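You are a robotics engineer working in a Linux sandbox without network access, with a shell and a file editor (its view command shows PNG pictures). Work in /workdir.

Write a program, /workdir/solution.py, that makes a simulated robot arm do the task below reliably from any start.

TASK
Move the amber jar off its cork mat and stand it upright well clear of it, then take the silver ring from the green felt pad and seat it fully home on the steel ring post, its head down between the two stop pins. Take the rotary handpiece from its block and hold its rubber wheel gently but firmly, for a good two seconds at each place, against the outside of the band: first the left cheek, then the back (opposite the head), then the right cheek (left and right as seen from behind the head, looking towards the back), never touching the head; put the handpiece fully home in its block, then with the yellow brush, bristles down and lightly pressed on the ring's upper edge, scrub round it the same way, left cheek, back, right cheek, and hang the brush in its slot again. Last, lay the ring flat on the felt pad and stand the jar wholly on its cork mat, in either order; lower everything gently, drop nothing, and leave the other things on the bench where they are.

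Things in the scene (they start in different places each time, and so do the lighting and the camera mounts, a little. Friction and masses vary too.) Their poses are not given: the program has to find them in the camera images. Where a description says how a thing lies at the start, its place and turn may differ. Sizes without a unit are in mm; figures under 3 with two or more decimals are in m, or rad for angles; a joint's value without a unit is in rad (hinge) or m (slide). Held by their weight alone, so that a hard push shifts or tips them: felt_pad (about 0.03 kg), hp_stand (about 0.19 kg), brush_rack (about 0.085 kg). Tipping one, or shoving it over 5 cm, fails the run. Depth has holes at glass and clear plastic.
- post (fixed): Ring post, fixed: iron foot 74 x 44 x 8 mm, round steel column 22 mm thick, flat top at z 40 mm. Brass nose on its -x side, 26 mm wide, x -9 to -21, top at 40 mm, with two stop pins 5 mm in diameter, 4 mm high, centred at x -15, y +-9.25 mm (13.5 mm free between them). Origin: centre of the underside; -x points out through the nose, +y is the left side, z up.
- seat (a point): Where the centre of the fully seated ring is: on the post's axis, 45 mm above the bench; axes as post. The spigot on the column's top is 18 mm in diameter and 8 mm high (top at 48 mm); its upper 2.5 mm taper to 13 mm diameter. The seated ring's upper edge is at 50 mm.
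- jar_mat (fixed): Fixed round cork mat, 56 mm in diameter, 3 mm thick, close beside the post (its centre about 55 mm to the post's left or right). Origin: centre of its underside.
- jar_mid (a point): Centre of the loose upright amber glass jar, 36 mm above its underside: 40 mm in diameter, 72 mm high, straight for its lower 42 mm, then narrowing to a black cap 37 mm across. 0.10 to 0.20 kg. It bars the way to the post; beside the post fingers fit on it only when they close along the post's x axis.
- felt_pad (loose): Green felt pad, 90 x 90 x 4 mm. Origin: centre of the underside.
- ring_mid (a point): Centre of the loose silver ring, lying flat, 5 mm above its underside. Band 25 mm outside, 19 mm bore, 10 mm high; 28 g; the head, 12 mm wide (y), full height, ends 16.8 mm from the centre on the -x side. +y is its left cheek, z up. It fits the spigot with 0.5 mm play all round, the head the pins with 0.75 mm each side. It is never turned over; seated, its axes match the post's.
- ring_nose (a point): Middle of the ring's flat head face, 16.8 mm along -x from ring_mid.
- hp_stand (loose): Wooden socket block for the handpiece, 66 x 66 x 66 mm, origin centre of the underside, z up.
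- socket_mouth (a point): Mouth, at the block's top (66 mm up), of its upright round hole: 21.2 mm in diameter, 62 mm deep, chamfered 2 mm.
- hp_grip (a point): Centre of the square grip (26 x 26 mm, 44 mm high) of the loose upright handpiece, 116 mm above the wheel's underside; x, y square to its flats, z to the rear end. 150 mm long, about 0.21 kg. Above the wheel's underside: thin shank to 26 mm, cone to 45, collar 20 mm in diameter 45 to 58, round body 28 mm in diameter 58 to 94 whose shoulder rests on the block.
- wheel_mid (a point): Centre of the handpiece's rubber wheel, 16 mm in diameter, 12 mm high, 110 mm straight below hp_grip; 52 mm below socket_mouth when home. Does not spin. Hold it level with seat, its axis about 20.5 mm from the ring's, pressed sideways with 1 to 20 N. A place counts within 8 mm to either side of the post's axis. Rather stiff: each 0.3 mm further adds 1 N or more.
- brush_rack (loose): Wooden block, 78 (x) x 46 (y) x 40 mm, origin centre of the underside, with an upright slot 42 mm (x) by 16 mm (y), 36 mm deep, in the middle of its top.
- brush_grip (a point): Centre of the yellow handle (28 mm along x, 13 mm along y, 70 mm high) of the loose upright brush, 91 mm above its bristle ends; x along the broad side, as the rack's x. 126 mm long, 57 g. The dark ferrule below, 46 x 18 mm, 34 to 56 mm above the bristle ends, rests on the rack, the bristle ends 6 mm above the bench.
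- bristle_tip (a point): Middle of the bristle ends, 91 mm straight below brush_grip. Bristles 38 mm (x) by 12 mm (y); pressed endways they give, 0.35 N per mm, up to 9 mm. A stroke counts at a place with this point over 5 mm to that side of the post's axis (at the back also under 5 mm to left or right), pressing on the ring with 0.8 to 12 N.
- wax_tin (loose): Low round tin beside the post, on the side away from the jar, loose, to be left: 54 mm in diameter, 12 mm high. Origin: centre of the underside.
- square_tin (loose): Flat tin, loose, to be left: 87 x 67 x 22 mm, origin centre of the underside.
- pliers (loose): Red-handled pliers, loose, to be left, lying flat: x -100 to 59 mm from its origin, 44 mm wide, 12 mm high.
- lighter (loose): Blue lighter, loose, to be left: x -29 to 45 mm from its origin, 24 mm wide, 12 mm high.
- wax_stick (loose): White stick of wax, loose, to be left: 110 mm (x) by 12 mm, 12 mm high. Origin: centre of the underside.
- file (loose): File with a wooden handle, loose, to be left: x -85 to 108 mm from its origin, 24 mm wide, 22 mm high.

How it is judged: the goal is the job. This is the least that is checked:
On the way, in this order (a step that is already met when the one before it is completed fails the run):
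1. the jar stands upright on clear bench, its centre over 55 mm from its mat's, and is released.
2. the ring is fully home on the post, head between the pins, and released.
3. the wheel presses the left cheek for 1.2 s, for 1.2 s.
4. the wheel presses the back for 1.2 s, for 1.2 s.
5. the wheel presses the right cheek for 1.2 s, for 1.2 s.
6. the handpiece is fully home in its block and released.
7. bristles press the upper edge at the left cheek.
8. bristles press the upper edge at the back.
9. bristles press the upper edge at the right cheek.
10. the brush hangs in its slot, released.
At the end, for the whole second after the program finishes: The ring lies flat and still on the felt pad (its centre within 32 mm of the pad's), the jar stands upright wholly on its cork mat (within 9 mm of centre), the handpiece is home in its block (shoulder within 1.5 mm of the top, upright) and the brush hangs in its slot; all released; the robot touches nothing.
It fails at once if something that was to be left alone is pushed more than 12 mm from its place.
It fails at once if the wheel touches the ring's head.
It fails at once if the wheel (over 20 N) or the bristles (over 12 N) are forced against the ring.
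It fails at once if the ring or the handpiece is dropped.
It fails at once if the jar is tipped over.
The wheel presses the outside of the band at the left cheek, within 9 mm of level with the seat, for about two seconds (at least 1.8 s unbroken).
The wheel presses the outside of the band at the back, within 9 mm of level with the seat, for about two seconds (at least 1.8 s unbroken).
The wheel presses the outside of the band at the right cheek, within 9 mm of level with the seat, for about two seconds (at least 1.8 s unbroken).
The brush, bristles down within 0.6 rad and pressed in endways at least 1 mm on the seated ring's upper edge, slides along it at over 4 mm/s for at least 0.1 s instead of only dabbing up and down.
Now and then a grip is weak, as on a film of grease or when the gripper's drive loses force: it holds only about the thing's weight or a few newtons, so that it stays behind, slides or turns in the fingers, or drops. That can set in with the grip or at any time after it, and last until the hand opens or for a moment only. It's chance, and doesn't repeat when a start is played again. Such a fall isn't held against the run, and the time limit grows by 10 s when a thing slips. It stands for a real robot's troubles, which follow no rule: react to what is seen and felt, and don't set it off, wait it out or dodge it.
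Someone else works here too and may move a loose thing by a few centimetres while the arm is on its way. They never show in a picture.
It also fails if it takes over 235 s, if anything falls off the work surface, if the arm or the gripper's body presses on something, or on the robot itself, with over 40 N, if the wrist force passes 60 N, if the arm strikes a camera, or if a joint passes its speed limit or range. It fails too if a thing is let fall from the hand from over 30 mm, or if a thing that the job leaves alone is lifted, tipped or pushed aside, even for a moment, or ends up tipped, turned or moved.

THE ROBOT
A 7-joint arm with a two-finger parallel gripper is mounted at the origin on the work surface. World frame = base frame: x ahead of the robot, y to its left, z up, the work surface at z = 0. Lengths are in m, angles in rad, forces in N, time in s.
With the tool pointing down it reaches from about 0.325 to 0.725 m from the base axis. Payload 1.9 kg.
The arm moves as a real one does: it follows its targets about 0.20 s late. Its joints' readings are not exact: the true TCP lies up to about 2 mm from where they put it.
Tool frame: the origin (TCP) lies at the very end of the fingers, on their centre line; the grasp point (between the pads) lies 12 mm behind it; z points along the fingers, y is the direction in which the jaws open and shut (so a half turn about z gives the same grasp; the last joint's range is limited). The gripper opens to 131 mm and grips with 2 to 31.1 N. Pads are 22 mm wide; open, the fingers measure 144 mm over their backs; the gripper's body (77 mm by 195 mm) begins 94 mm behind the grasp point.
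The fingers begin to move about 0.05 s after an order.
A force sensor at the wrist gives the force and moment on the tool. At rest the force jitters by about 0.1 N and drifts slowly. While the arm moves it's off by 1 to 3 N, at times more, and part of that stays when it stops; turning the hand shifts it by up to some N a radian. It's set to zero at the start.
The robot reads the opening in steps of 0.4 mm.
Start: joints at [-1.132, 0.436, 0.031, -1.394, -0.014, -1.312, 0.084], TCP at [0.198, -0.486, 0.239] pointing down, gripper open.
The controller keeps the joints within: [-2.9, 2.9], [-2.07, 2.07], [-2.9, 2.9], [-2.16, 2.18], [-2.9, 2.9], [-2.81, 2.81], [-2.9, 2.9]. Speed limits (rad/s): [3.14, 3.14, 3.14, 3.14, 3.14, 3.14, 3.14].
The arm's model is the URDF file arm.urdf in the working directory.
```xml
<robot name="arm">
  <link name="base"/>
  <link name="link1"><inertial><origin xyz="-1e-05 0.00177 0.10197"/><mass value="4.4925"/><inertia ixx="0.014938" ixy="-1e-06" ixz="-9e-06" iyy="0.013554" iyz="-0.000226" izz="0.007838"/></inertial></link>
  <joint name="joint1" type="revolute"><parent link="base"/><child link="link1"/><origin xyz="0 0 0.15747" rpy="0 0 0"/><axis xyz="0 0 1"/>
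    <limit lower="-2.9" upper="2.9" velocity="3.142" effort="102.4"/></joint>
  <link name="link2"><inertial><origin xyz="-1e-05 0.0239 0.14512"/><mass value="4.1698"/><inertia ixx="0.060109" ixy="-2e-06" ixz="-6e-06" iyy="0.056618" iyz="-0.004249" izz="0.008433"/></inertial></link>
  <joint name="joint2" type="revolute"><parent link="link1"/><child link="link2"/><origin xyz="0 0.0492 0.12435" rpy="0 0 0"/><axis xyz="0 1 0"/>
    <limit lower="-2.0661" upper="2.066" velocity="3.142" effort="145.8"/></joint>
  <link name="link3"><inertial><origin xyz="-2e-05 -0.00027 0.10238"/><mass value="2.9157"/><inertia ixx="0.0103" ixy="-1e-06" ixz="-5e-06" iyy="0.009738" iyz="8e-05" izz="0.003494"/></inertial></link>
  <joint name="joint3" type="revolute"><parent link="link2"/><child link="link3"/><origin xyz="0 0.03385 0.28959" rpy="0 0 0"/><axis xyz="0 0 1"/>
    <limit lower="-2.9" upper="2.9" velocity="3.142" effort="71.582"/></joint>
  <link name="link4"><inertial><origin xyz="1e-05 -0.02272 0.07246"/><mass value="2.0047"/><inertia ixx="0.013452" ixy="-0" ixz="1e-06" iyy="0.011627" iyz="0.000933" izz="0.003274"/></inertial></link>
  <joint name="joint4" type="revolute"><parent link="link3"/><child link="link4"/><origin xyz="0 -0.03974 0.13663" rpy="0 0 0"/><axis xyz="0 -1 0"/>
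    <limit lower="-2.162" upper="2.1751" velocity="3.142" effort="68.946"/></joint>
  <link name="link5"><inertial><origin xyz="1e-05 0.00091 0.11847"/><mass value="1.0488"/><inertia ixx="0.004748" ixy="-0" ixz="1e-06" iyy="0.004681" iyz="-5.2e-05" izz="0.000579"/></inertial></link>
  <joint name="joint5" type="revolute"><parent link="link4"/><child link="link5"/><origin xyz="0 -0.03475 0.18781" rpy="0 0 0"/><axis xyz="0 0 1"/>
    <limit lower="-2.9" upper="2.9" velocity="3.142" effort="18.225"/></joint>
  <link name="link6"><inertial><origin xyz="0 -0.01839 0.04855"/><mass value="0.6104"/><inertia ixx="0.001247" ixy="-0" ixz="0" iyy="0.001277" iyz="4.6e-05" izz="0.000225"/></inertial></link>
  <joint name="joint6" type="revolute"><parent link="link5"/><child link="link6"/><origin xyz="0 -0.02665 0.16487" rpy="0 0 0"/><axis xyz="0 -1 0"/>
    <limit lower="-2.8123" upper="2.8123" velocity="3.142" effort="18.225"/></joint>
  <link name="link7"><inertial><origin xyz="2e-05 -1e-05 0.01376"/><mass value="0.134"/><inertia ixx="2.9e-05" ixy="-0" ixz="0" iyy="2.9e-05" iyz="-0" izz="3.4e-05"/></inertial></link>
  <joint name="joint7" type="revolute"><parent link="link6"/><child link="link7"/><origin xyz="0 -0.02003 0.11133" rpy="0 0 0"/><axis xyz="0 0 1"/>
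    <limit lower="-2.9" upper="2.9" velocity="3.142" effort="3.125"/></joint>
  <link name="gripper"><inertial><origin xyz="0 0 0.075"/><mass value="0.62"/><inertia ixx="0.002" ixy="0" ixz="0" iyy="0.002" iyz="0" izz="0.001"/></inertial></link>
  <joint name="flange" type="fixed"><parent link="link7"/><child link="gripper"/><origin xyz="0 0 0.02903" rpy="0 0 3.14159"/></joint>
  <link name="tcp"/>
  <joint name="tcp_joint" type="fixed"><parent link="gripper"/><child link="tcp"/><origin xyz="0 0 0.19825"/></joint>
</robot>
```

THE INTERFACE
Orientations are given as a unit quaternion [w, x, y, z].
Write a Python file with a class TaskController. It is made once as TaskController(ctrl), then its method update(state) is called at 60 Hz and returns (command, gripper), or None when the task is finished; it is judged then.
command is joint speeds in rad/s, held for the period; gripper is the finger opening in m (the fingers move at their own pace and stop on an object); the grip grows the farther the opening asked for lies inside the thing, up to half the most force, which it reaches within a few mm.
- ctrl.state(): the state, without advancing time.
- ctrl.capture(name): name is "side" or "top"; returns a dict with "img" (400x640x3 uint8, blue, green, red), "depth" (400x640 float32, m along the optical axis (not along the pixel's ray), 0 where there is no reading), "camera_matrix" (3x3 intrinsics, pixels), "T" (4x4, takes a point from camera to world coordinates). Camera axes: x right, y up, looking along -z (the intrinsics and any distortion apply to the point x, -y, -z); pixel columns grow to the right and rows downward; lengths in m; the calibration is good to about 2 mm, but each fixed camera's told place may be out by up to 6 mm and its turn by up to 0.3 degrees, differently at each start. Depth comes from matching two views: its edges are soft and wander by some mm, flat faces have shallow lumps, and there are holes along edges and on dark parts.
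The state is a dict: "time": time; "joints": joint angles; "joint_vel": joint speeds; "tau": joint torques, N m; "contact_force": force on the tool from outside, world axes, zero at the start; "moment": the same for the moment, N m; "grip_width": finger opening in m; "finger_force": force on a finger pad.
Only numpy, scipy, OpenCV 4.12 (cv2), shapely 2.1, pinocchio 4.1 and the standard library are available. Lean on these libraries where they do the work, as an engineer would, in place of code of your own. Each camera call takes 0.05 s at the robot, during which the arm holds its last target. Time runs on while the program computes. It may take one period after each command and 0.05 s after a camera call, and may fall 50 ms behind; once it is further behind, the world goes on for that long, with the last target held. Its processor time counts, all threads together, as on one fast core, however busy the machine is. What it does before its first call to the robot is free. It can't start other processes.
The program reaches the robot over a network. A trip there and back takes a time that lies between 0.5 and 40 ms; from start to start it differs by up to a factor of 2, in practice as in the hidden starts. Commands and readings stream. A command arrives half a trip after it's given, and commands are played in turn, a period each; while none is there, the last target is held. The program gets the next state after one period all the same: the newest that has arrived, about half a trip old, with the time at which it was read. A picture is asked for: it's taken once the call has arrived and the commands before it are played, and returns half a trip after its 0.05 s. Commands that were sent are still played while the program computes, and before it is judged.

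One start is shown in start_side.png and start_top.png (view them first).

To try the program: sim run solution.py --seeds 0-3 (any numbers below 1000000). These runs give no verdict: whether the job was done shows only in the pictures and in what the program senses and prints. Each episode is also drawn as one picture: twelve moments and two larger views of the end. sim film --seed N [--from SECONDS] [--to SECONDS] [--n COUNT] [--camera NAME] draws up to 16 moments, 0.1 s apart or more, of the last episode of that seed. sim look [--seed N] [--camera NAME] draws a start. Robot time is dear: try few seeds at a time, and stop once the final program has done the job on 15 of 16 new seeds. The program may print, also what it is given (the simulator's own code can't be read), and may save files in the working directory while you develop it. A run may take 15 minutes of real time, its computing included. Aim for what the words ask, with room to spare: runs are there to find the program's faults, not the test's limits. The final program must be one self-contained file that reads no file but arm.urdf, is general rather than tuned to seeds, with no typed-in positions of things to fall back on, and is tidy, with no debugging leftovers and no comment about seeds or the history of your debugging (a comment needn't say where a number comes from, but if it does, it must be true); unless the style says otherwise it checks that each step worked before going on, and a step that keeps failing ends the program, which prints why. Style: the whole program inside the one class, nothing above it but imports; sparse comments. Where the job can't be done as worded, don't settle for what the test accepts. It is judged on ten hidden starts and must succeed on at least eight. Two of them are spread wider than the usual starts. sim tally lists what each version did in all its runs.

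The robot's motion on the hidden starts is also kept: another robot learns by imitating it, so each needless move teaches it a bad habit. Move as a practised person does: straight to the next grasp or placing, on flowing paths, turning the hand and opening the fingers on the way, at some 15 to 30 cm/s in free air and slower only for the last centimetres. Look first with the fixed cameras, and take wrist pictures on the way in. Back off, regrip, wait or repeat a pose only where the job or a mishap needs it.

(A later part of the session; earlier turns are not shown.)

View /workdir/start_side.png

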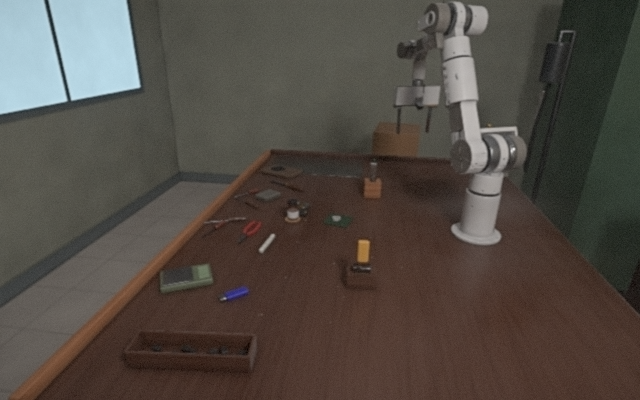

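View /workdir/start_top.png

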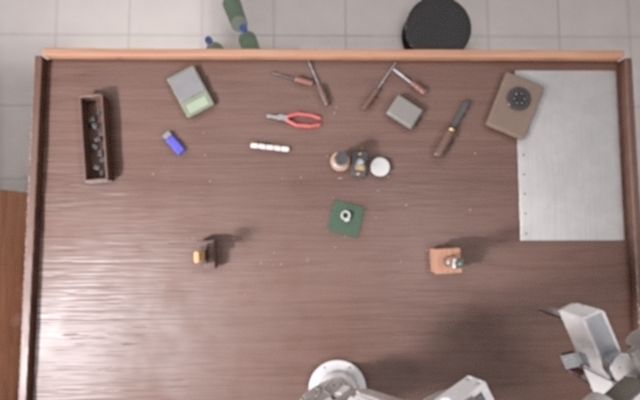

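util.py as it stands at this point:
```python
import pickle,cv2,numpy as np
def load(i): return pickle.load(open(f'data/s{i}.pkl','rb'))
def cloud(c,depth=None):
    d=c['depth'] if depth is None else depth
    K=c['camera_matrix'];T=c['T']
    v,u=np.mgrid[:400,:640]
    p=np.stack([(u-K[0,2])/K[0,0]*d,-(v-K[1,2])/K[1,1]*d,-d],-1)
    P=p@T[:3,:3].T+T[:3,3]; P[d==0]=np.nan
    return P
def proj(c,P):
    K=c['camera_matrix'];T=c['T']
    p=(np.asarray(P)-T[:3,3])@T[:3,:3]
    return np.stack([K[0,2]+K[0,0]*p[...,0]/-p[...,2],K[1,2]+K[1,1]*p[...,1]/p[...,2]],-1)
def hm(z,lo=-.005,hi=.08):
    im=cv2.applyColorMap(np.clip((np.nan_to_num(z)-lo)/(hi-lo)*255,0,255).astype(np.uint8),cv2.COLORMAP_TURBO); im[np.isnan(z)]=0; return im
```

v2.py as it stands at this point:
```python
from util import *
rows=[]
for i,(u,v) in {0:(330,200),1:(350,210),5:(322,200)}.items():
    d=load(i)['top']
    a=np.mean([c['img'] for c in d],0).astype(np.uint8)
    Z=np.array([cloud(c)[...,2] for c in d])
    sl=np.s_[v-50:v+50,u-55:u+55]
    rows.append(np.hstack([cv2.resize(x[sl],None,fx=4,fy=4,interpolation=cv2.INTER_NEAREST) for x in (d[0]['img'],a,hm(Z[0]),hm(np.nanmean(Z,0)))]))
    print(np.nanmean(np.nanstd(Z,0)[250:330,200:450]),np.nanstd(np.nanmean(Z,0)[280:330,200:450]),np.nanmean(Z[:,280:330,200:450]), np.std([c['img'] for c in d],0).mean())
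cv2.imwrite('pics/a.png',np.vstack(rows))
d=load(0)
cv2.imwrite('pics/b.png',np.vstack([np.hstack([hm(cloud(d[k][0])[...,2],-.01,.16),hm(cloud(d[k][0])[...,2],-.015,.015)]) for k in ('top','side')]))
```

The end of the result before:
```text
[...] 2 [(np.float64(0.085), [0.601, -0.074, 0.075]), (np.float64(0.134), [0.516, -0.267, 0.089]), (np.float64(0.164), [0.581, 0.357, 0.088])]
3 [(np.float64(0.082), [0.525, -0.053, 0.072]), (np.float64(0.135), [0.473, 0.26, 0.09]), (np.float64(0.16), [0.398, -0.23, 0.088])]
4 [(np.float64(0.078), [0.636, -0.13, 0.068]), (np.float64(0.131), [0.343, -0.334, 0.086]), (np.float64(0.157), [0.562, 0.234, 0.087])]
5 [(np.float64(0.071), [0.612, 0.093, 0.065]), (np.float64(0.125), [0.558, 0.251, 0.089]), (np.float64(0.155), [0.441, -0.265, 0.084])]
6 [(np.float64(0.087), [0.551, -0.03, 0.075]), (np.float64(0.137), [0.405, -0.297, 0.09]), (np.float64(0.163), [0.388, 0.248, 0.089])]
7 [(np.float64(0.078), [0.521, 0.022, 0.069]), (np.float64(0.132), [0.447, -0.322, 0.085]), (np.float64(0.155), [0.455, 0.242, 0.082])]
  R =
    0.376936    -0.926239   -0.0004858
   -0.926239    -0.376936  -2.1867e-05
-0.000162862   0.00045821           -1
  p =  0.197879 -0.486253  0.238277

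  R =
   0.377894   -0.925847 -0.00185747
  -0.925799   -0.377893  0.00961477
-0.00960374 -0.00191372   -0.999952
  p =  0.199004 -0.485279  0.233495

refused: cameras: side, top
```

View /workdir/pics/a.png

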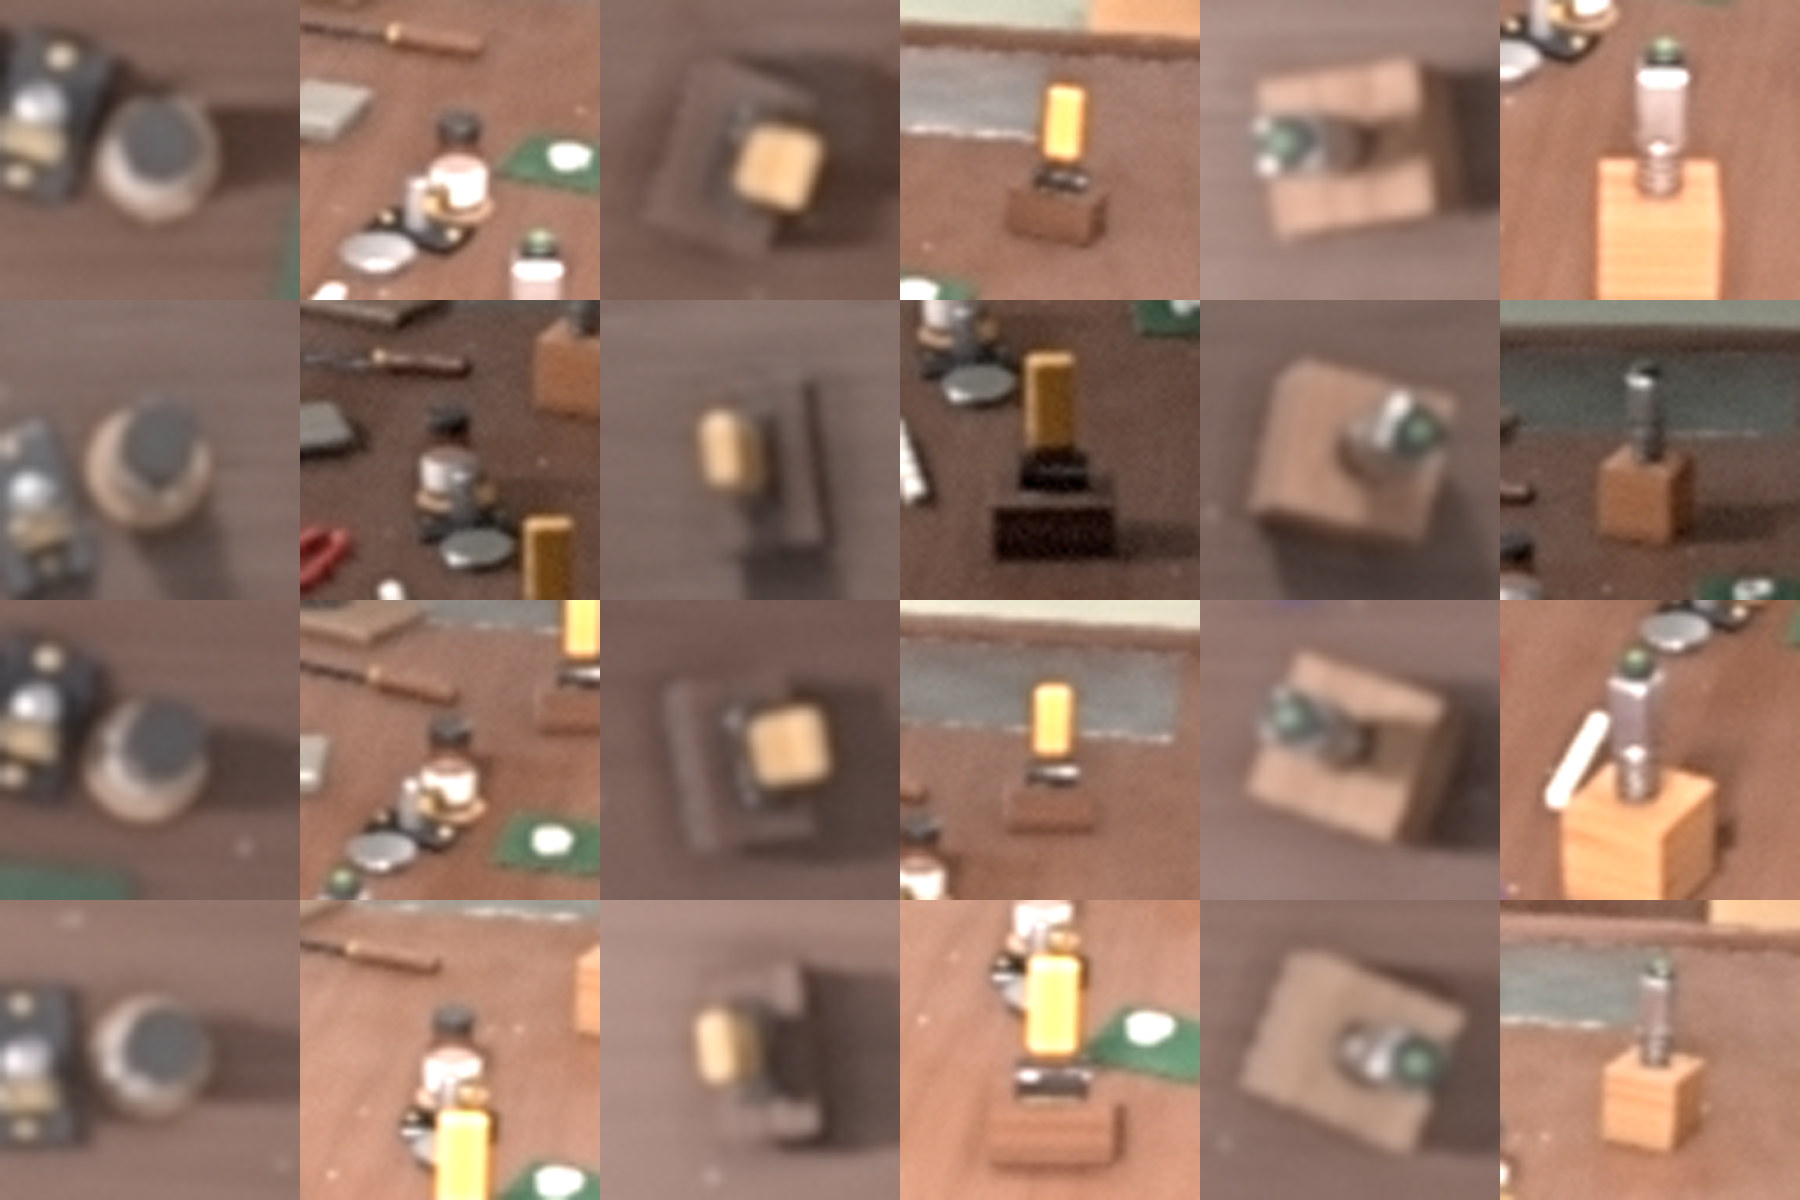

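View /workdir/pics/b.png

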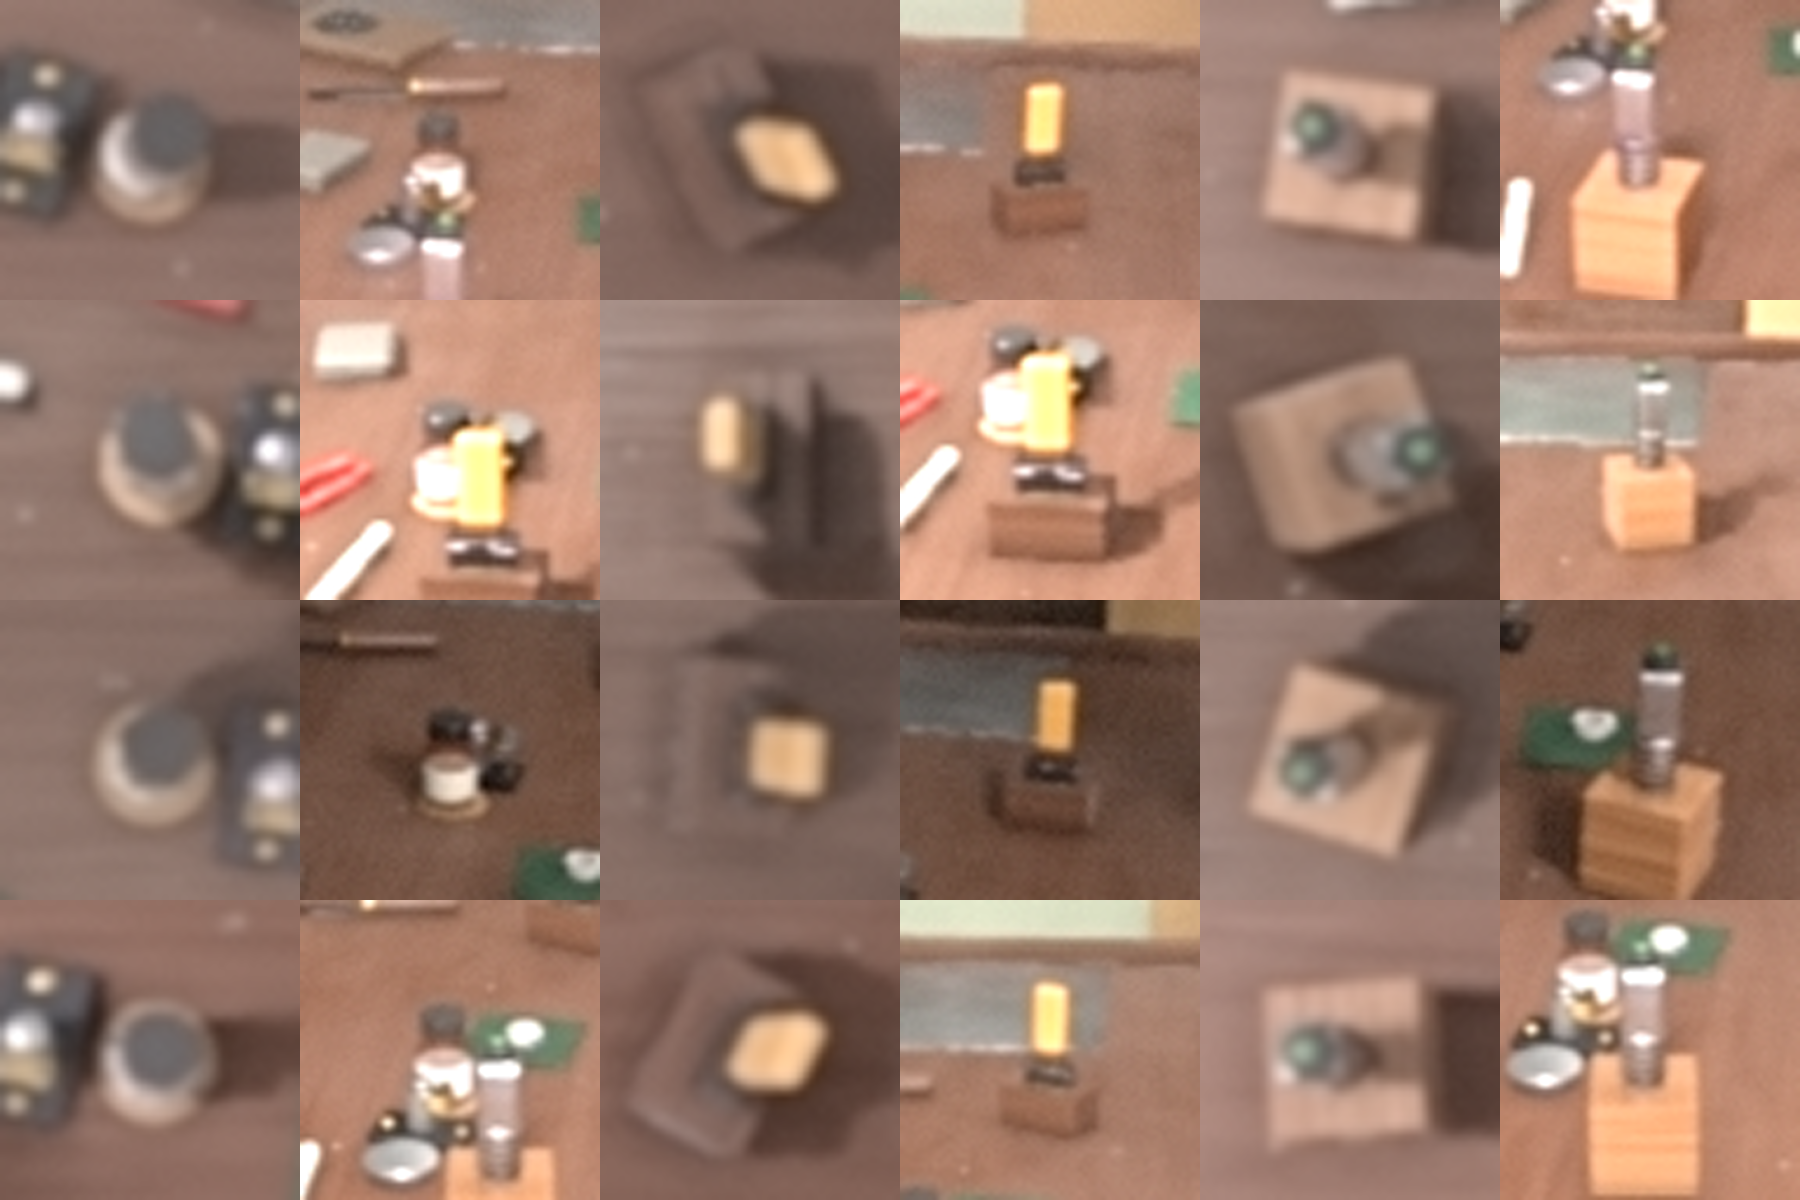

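```bash
cd /workdir; cat > dyn.py <<'E'
import numpy as np, pickle, pinocchio as pin
class TaskController:
    def __init__(s, ctrl):
        s.c=ctrl; s.m=pin.buildModelFromUrdf('arm.urdf'); s.d=s.m.createData(); s.f=s.m.getFrameId('tcp')
        s.g=s.run(); s.log=[]; s.w=.131; s.q=None; s.pics=[]
    def fk(s,q):
        pin.framesForwardKinematics(s.m,s.d,q); M=s.d.oMf[s.f]; return M.translation.copy(),M.rotation.copy()
    def ik(s,x):
        q=s.q.copy(); R=pin.rpy.rpyToMatrix(np.pi,0,x[3])
        for i in range(2):
            p,r=s.fk(q); J=pin.computeFrameJacobian(s.m,s.d,q,s.f,pin.LOCAL_WORLD_ALIGNED)
            e=np.r_[x[:3]-p,pin.log3(R@r.T),-.02*q[2]]
            q+=np.linalg.solve(np.vstack([J,np.eye(7)[2]]),e)
        return q
    def move(s,x,T,stop=None):
        a=s.x.copy(); n=int(T*60)
        for i in range(1,n+1):
            u=i/n; s.x=a+(np.array(x)-a)*(u if stop else u**3*(10-15*u+6*u*u)); yield
            if stop and stop(): return
    def wait(s,T):
        for i in range(int(T*60)): yield
    def pic(s): s.pics.append((s.st,s.c.capture('top'),s.c.capture('side')))
    def run(s):
        yield from s.wait(.5)
        yield from s.move([.45,-.05,.22,0],2.5); yield from s.wait(1.5); s.pic()
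        yield from s.move([.57,.0,.15,1.57],1.5); yield from s.wait(1.5); s.pic()
        yield from s.move([.45,.15,.1,0],1.5); s.w=0; yield from s.wait(1.5); s.pic()
        yield from s.move([.45,.15,.02,0],1); yield from s.wait(1)
        f=s.st['contact_force'][2]
        yield from s.move([.45,.15,-.02,0],5,lambda:s.st['contact_force'][2]-f>5); yield from s.wait(1.5)
        yield from s.move(s.x+[0,0,.01,0],3,lambda:False); yield from s.wait(1)
        for d in ([.01,0,0,0],[-.01,0,0,0],[0,.01,0,0],[0,-.01,0,0],[0,0,0,.15],[0,0,0,-.15]):
            yield from s.move(s.x+d,1.5,lambda:False); yield from s.wait(1)
        s.w=.06; yield from s.wait(1); s.pic()
    def update(s, st):
        s.st=st
        if s.q is None:
            s.q=st['joints'].copy(); p,r=s.fk(s.q); s.x=np.r_[p,np.arctan2(r[1,0],r[0,0])]
        try: next(s.g)
        except StopIteration:
            pickle.dump((s.log,s.pics),open('data/dyn.pkl','wb')); return None
        v=np.clip((s.ik(s.x)-s.q)*60,-2.5,2.5); s.q=s.q+v/60
        p,r=s.fk(st['joints'])
        s.log.append(dict(st,qc=s.q.copy(),x=s.x.copy(),p=np.r_[p,np.arctan2(r[1,0],r[0,0])],tilt=r[:2,2]))
        return v,s.w
E
sim run dyn.py --seeds 0
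cat >> util.py <<'E'
def plot(t,series,fn,W=1700,H=190,marks=()):
    cols=[(0,0,220),(0,150,0),(220,0,0),(0,0,0),(200,0,200),(0,150,200),(150,150,0)]
    out=[]
    for name,y in series:
        y=np.asarray(y,float).reshape(len(t),-1); im=np.full((H,W,3),255,np.uint8)
        lo,hi=np.nanmin(y),np.nanmax(y); hi+=1e-9
        X=lambda a:(60+(a-t[0])/(t[-1]-t[0])*(W-70)); Y=lambda a:H-10-(a-lo)/(hi-lo)*(H-20)
        def ticks(a,b,n):
            s=10**np.floor(np.log10((b-a)/n)); s*=[k for k in(1,2,5,10) if (b-a)/(s*k)<=n][0]; return np.arange(np.ceil(a/s),b/s)*s
        for a in ticks(t[0],t[-1],35): cv2.line(im,(int(X(a)),0),(int(X(a)),H),(225,)*3); cv2.putText(im,'%g'%a,(int(X(a)),H-2),0,.35,(0,0,0))
        for a in ticks(lo,hi,8): cv2.line(im,(60,int(Y(a))),(W,int(Y(a))),(225,)*3); cv2.putText(im,'%.4g'%a,(2,int(Y(a))+4),0,.4,(0,0,0))
        for k in range(y.shape[1]): cv2.polylines(im,[np.stack([X(t),Y(y[:,k])],1).astype(np.int32)],False,cols[k],1,cv2.LINE_AA)
        cv2.putText(im,name,(70,14),0,.5,(0,0,0)); im[-1]=0; out.append(im)
    cv2.imwrite(fn,np.vstack(out))
E
cat > v4.py <<'E'
from util import *
L,pics=pickle.load(open('data/dyn.pkl','rb')); A={k:np.array([l[k] for l in L]) for k in L[0]}
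t=A['time']
e=(A['p']-A['x'])*1e3
plot(t,[('p',A['p'][:,:3]),('err',e.clip(-4,4)),('qerr',((A['joints']-A['qc'])*1e3).clip(-8,8)),('F',A['contact_force']),('M',A['moment']),('w',A['grip_width']),('ff',A['finger_force'])],'pics/a.png')
cv2.imwrite('pics/b.png',np.vstack([np.hstack([p[1]['img'],p[2]['img']]) for p in pics]))
E
python3 v4.py
```

View /workdir/pics/a.png

View /workdir/pics/b.png

```text
seed 0: ran (39.18 s, 0.07 s of it while the program computed)
  peaks (forces smoothed over 0.04 s; joint_speed as a share of its limit): {'wrist_N': 13.41, 'joint_speed': 0.72}
seed 0 drawn, picture: /workdir/pics/film_17_0.png
1 run
```

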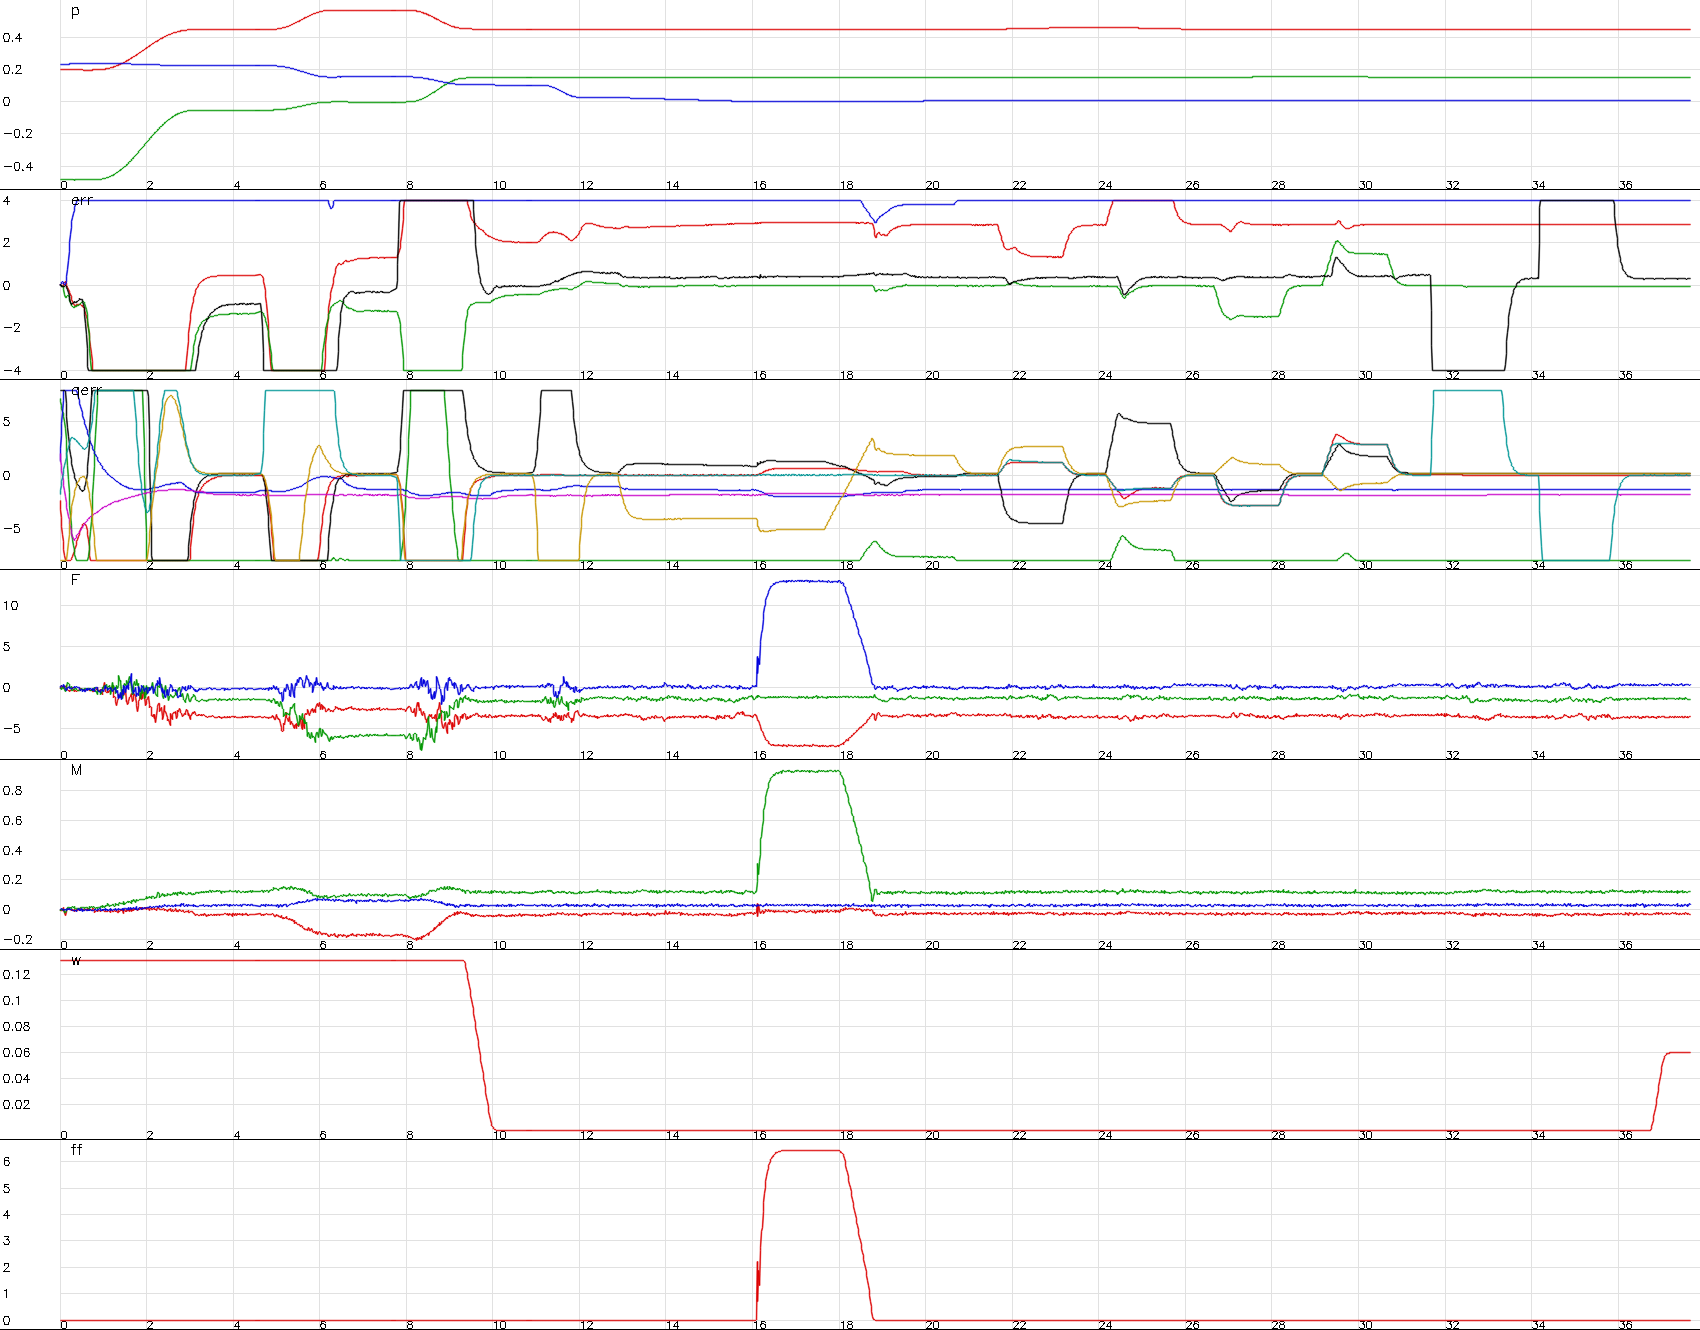

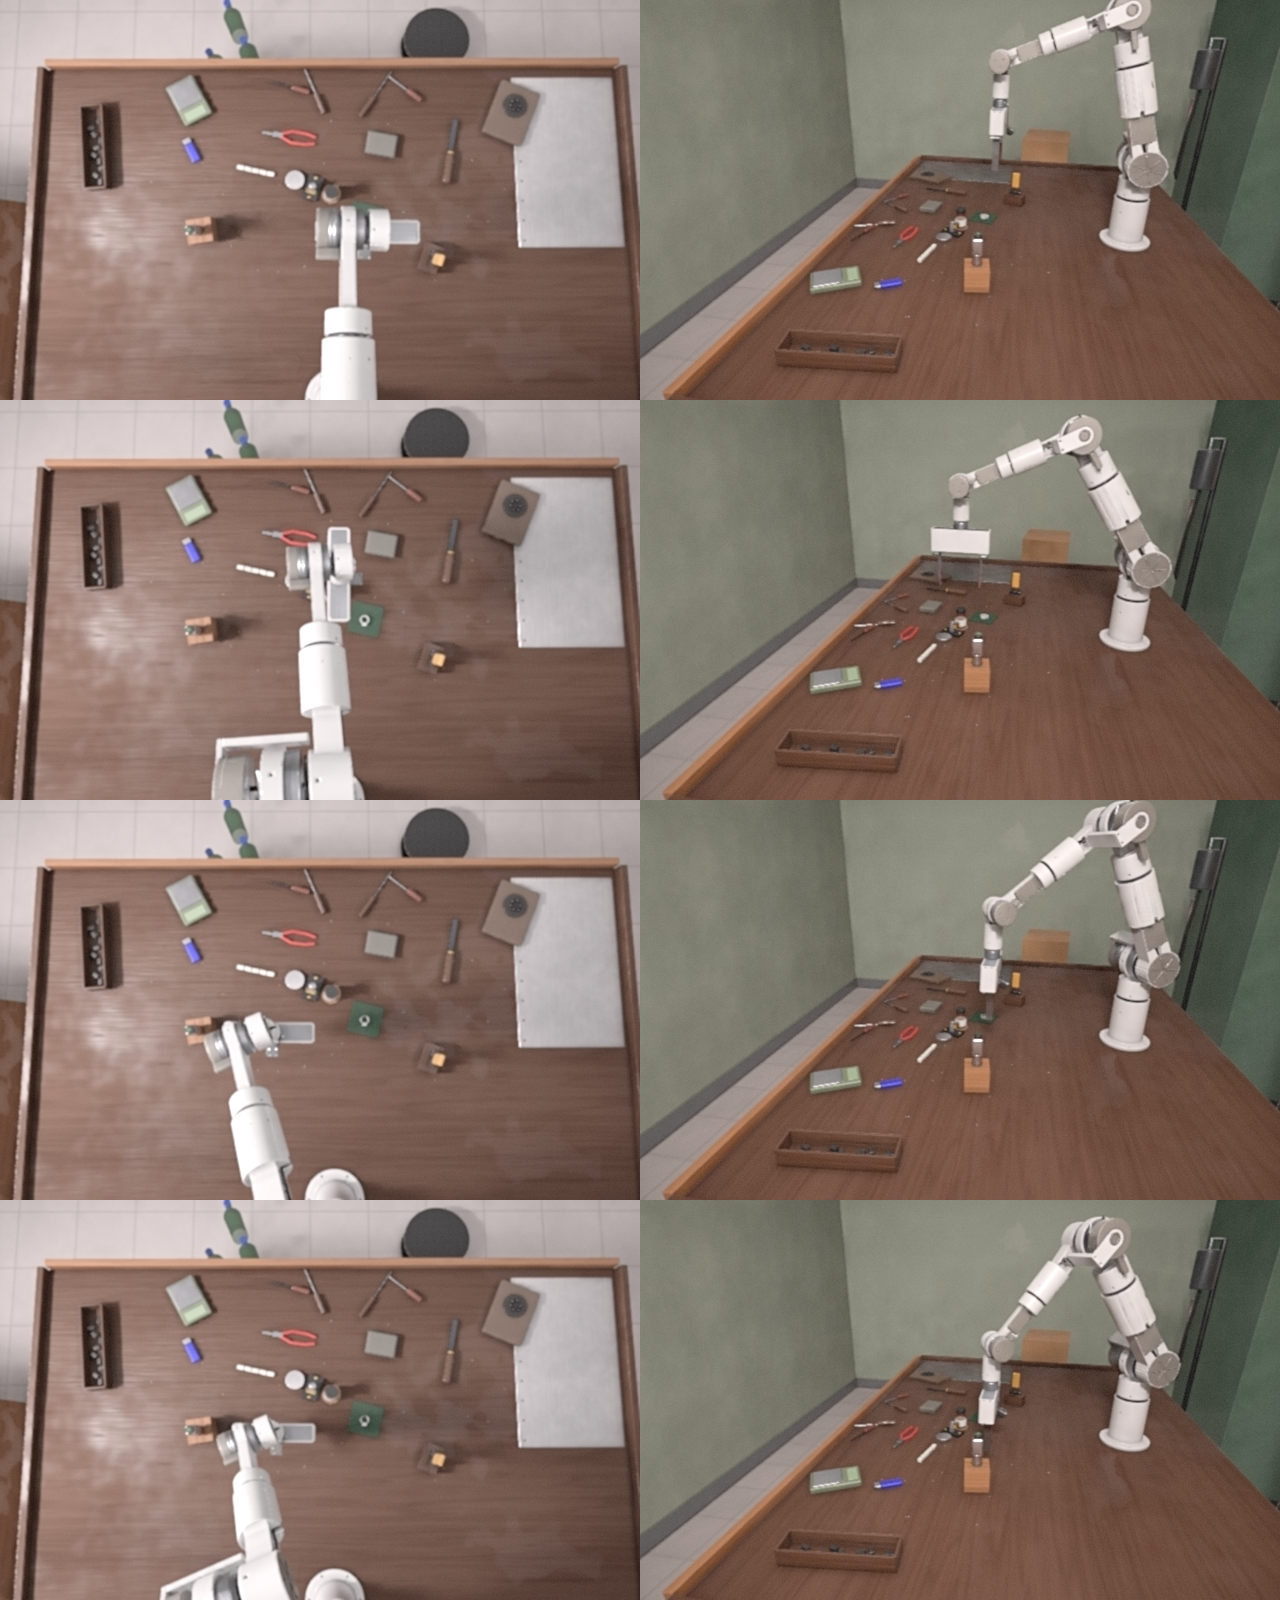

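```bash
cd /workdir; cat > v5.py <<'E'
from util import *
np.set_printoptions(precision=2,suppress=True,linewidth=200)
L,pics=pickle.load(open('data/dyn.pkl','rb')); A={k:np.array([l[k] for l in L]) for k in L[0]}
t=A['time']
for tt in (0,.1,.2,.4,4.4,7.5,10.7,12.8,15.9,16.0,16.05,16.1,16.2,16.4,17.4,17.8,18,18.3,18.6,18.8,21.5,24,33.9):
    i=np.searchsorted(t,tt); print(tt,(A['joints'][i]-A['qc'][i])*1e3,A['p'][i]*1e3,A['x'][i,2]*1e3,A['contact_force'][i],A['tau'][i][:6])
print(np.unique(np.diff(t).round(3),return_counts=True))
m=(t>15.5)&(t<19.5)
plot(t[m],[('z',np.c_[A['p'][m,2],A['x'][m,2]+.0045]*1e3),('x',A['p'][m,0]*1e3),('qerr',(A['joints']-A['qc'])[m]*1e3),('F',A['contact_force'][m]),('M',A['moment'][m])],'pics/a.png')
# lag
for j in (0,1,3,5,6):
    m=(t>4.7)&(t<7.4); 
    print(j,min((np.std(A['joints'][m,j]-np.interp(t[m]-d,t,A['qc'][:,j])),d) for d in np.arange(.1,.4,.005)))
E
python3 v5.py
```

View /workdir/pics/a.png

View /workdir/pics/film_17_0.png

```text
0 [ -2.38   7.2    1.3   11.53   2.04 -13.74  -1.88] [  199.01  -485.28   233.5  -1183.26] 233.50491180307887 [0. 0. 0.] [ -0.03 -24.41  -1.62   9.69  -0.65   0.01]
0.1 [ -7.59   5.04   8.97   8.91  -1.47 -11.43   0.88] [  199.14  -485.73   233.54 -1183.32] 233.50491180307887 [ 0.11 -0.24  0.1 ] [  1.61 -28.33  -2.52   7.75  -0.81   0.2 ]
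0.2 [-8.35 -1.69 10.61  3.   -4.23 -5.58  2.83] [  198.7   -485.88   235.09 -1183.75] 233.50491180307887 [-0.5   0.37  0.14] [  1.03 -25.36  -2.2    8.39  -0.77   0.2 ]
0.4 [-6.07 -8.63  7.63 -0.87 -5.61 -0.72  3.11] [  198.1   -486.26   237.6  -1184.04] 233.50491180307887 [-0.39 -0.33  0.05] [  0.99 -25.49  -2.09   8.34  -0.36   0.24]
4.4 [-0.   -9.16 -1.68  0.14 -1.89  0.11 -0.01] [450.45 -51.36 224.32  -0.89] 220.0 [-3.47 -1.39 -0.08] [  1.02 -16.96  -0.35   9.44  -0.81  -0.2 ]
7.5 [ 0.04 -9.15 -1.38  0.16 -1.88  0.09 -0.02] [ 571.27   -1.22  155.44 1569.67] 150.0 [-2.69 -5.73 -0.13] [  1.06 -30.65  -2.76   9.31  -0.77  -0.17]
10.7 [-0.01 -9.16 -1.4   0.16 -1.9   0.11 -0.01] [452.01 149.54 104.53  -0.06] 100.0 [-3.45 -1.67  0.07] [  1.04 -21.74  -0.95   6.57  -0.24   0.2 ]
12.8 [-0.   -9.19 -1.07  0.17 -1.89  0.12 -0.01] [452.68 150.07  24.53   0.57] 20.000000000000004 [-3.31 -1.04  0.06] [  0.99 -24.58  -2.78   5.27  -0.16   0.25]
15.9 [  0.   -12.64  -1.42   0.84  -1.88  -4.07  -0.  ] [452.9  149.98   2.06   0.37] -4.266666666666668 [-3.44 -1.03 -0.13] [  0.99 -25.41  -2.78   4.88  -0.24   0.19]
16.0 [ -0.02 -12.63  -1.4    0.83  -1.88  -4.06  -0.02] [452.9  149.97   1.25   0.38] -5.066666666666671 [-3.61 -1.12  0.26] [  0.99 -25.45  -2.75   4.86  -0.22   0.22]
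16.05 [ -0.01 -12.64  -1.41   0.84  -1.88  -4.05  -0.01] [452.92 149.98   0.86   0.38] -5.466666666666669 [-3.25 -1.35  0.08] [  1.02 -25.44  -2.74   4.86  -0.18   0.2 ]
16.1 [ -0.01 -12.69  -1.42   0.94  -1.88  -4.3   -0.01] [452.91 149.97   0.5    0.37] -5.866666666666666 [-3.88 -1.01  3.85] [  1.02 -25.41  -2.78   4.83  -0.19   0.24]
16.2 [  0.17 -13.34  -1.59   1.22  -1.87  -5.31  -0.01] [452.93 149.97   0.48   0.4 ] -6.266666666666667 [-5.19 -1.25  6.62] [  0.76 -22.94  -2.62   4.33  -0.22   0.74]
16.4 [  0.52 -13.14  -1.94   1.34  -1.76  -5.27  -0.01] [452.93 149.98   0.43   0.4 ] -6.266666666666667 [-6.88 -1.2  12.14] [  0.46 -20.7   -2.46   4.08  -0.25   1.25]
17.4 [  0.62 -13.15  -2.04   1.27  -1.74  -5.1    0.  ] [452.94 149.98   0.43   0.39] -6.266666666666667 [-6.97 -1.14 12.88] [  0.48 -20.42  -2.39   4.09  -0.23   1.34]
17.8 [  0.63 -12.17  -2.03   1.09  -1.73  -3.94   0.  ] [452.94 149.99   0.43   0.4 ] -5.766666666666667 [-7.11 -1.11 12.84] [  0.46 -20.75  -2.39   4.18  -0.23   1.28]
18 [  0.62 -10.85  -2.03   0.84  -1.73  -2.4    0.  ] [452.93 149.97   0.42   0.39] -5.1000000000000005 [-7.1  -1.19 13.02] [  0.48 -23.11  -2.45   4.33  -0.23   0.83]
18.3 [ 0.53 -8.99 -1.91  0.46 -1.82 -0.17  0.  ] [452.92 149.97   0.45   0.46] -4.1 [-5.8  -1.22  9.33] [  0.46 -25.34  -2.45   4.66  -0.23   0.46]
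18.6 [ 0.41 -7.24 -1.77 -0.09 -1.89  2.25  0.01] [452.91 149.98   0.5    0.5 ] -3.1000000000000005 [-4.38 -1.25  4.13] [  0.47 -27.44  -2.37   5.    -0.2    0.03]
18.8 [ 0.3  -6.25 -1.65 -0.62 -1.88  2.97  0.  ] [452.57 149.85   0.58   0.49] -2.4333333333333336 [-3.27 -0.8   0.23] [  0.01 -29.27  -2.17   5.4   -0.21  -0.28]
21.5 [-0.01 -9.16 -1.38  0.16 -1.88  0.11 -0.01] [452.84 149.96   8.27   0.36] 3.7333333333333334 [-3.4  -1.18 -0.05] [ -1.01 -28.86  -1.43   6.52  -0.26  -0.2 ]
24 [ 0.01 -9.17 -1.34  0.14 -1.85  0.1  -0.01] [462.82 149.96   8.35   0.4 ] 3.7333333333333334 [-3.76 -1.35  0.17] [ -1.01 -25.7   -1.6    6.61  -0.44  -0.24]
33.9 [-0.07 -9.15 -1.39  0.17 -1.87  0.11 -0.01] [452.85 149.93   8.26 150.31] 3.7333333333333334 [-3.53 -1.63  0.1 ] [ -0.53 -28.86  -1.59   4.95  -0.19   0.22]
(array([0.01, 0.02, 0.15]), array([   1, 2232,    3]))
0 (np.float64(0.0006850047007479408), np.float64(0.22500000000000012))
1 (np.float64(0.0011746400026304868), np.float64(0.2200000000000001))
3 (np.float64(0.0023748325241762483), np.float64(0.22500000000000012))
5 (np.float64(0.000641820044733581), np.float64(0.24000000000000013))
6 (np.float64(0.012866836954077511), np.float64(0.22500000000000012))
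```

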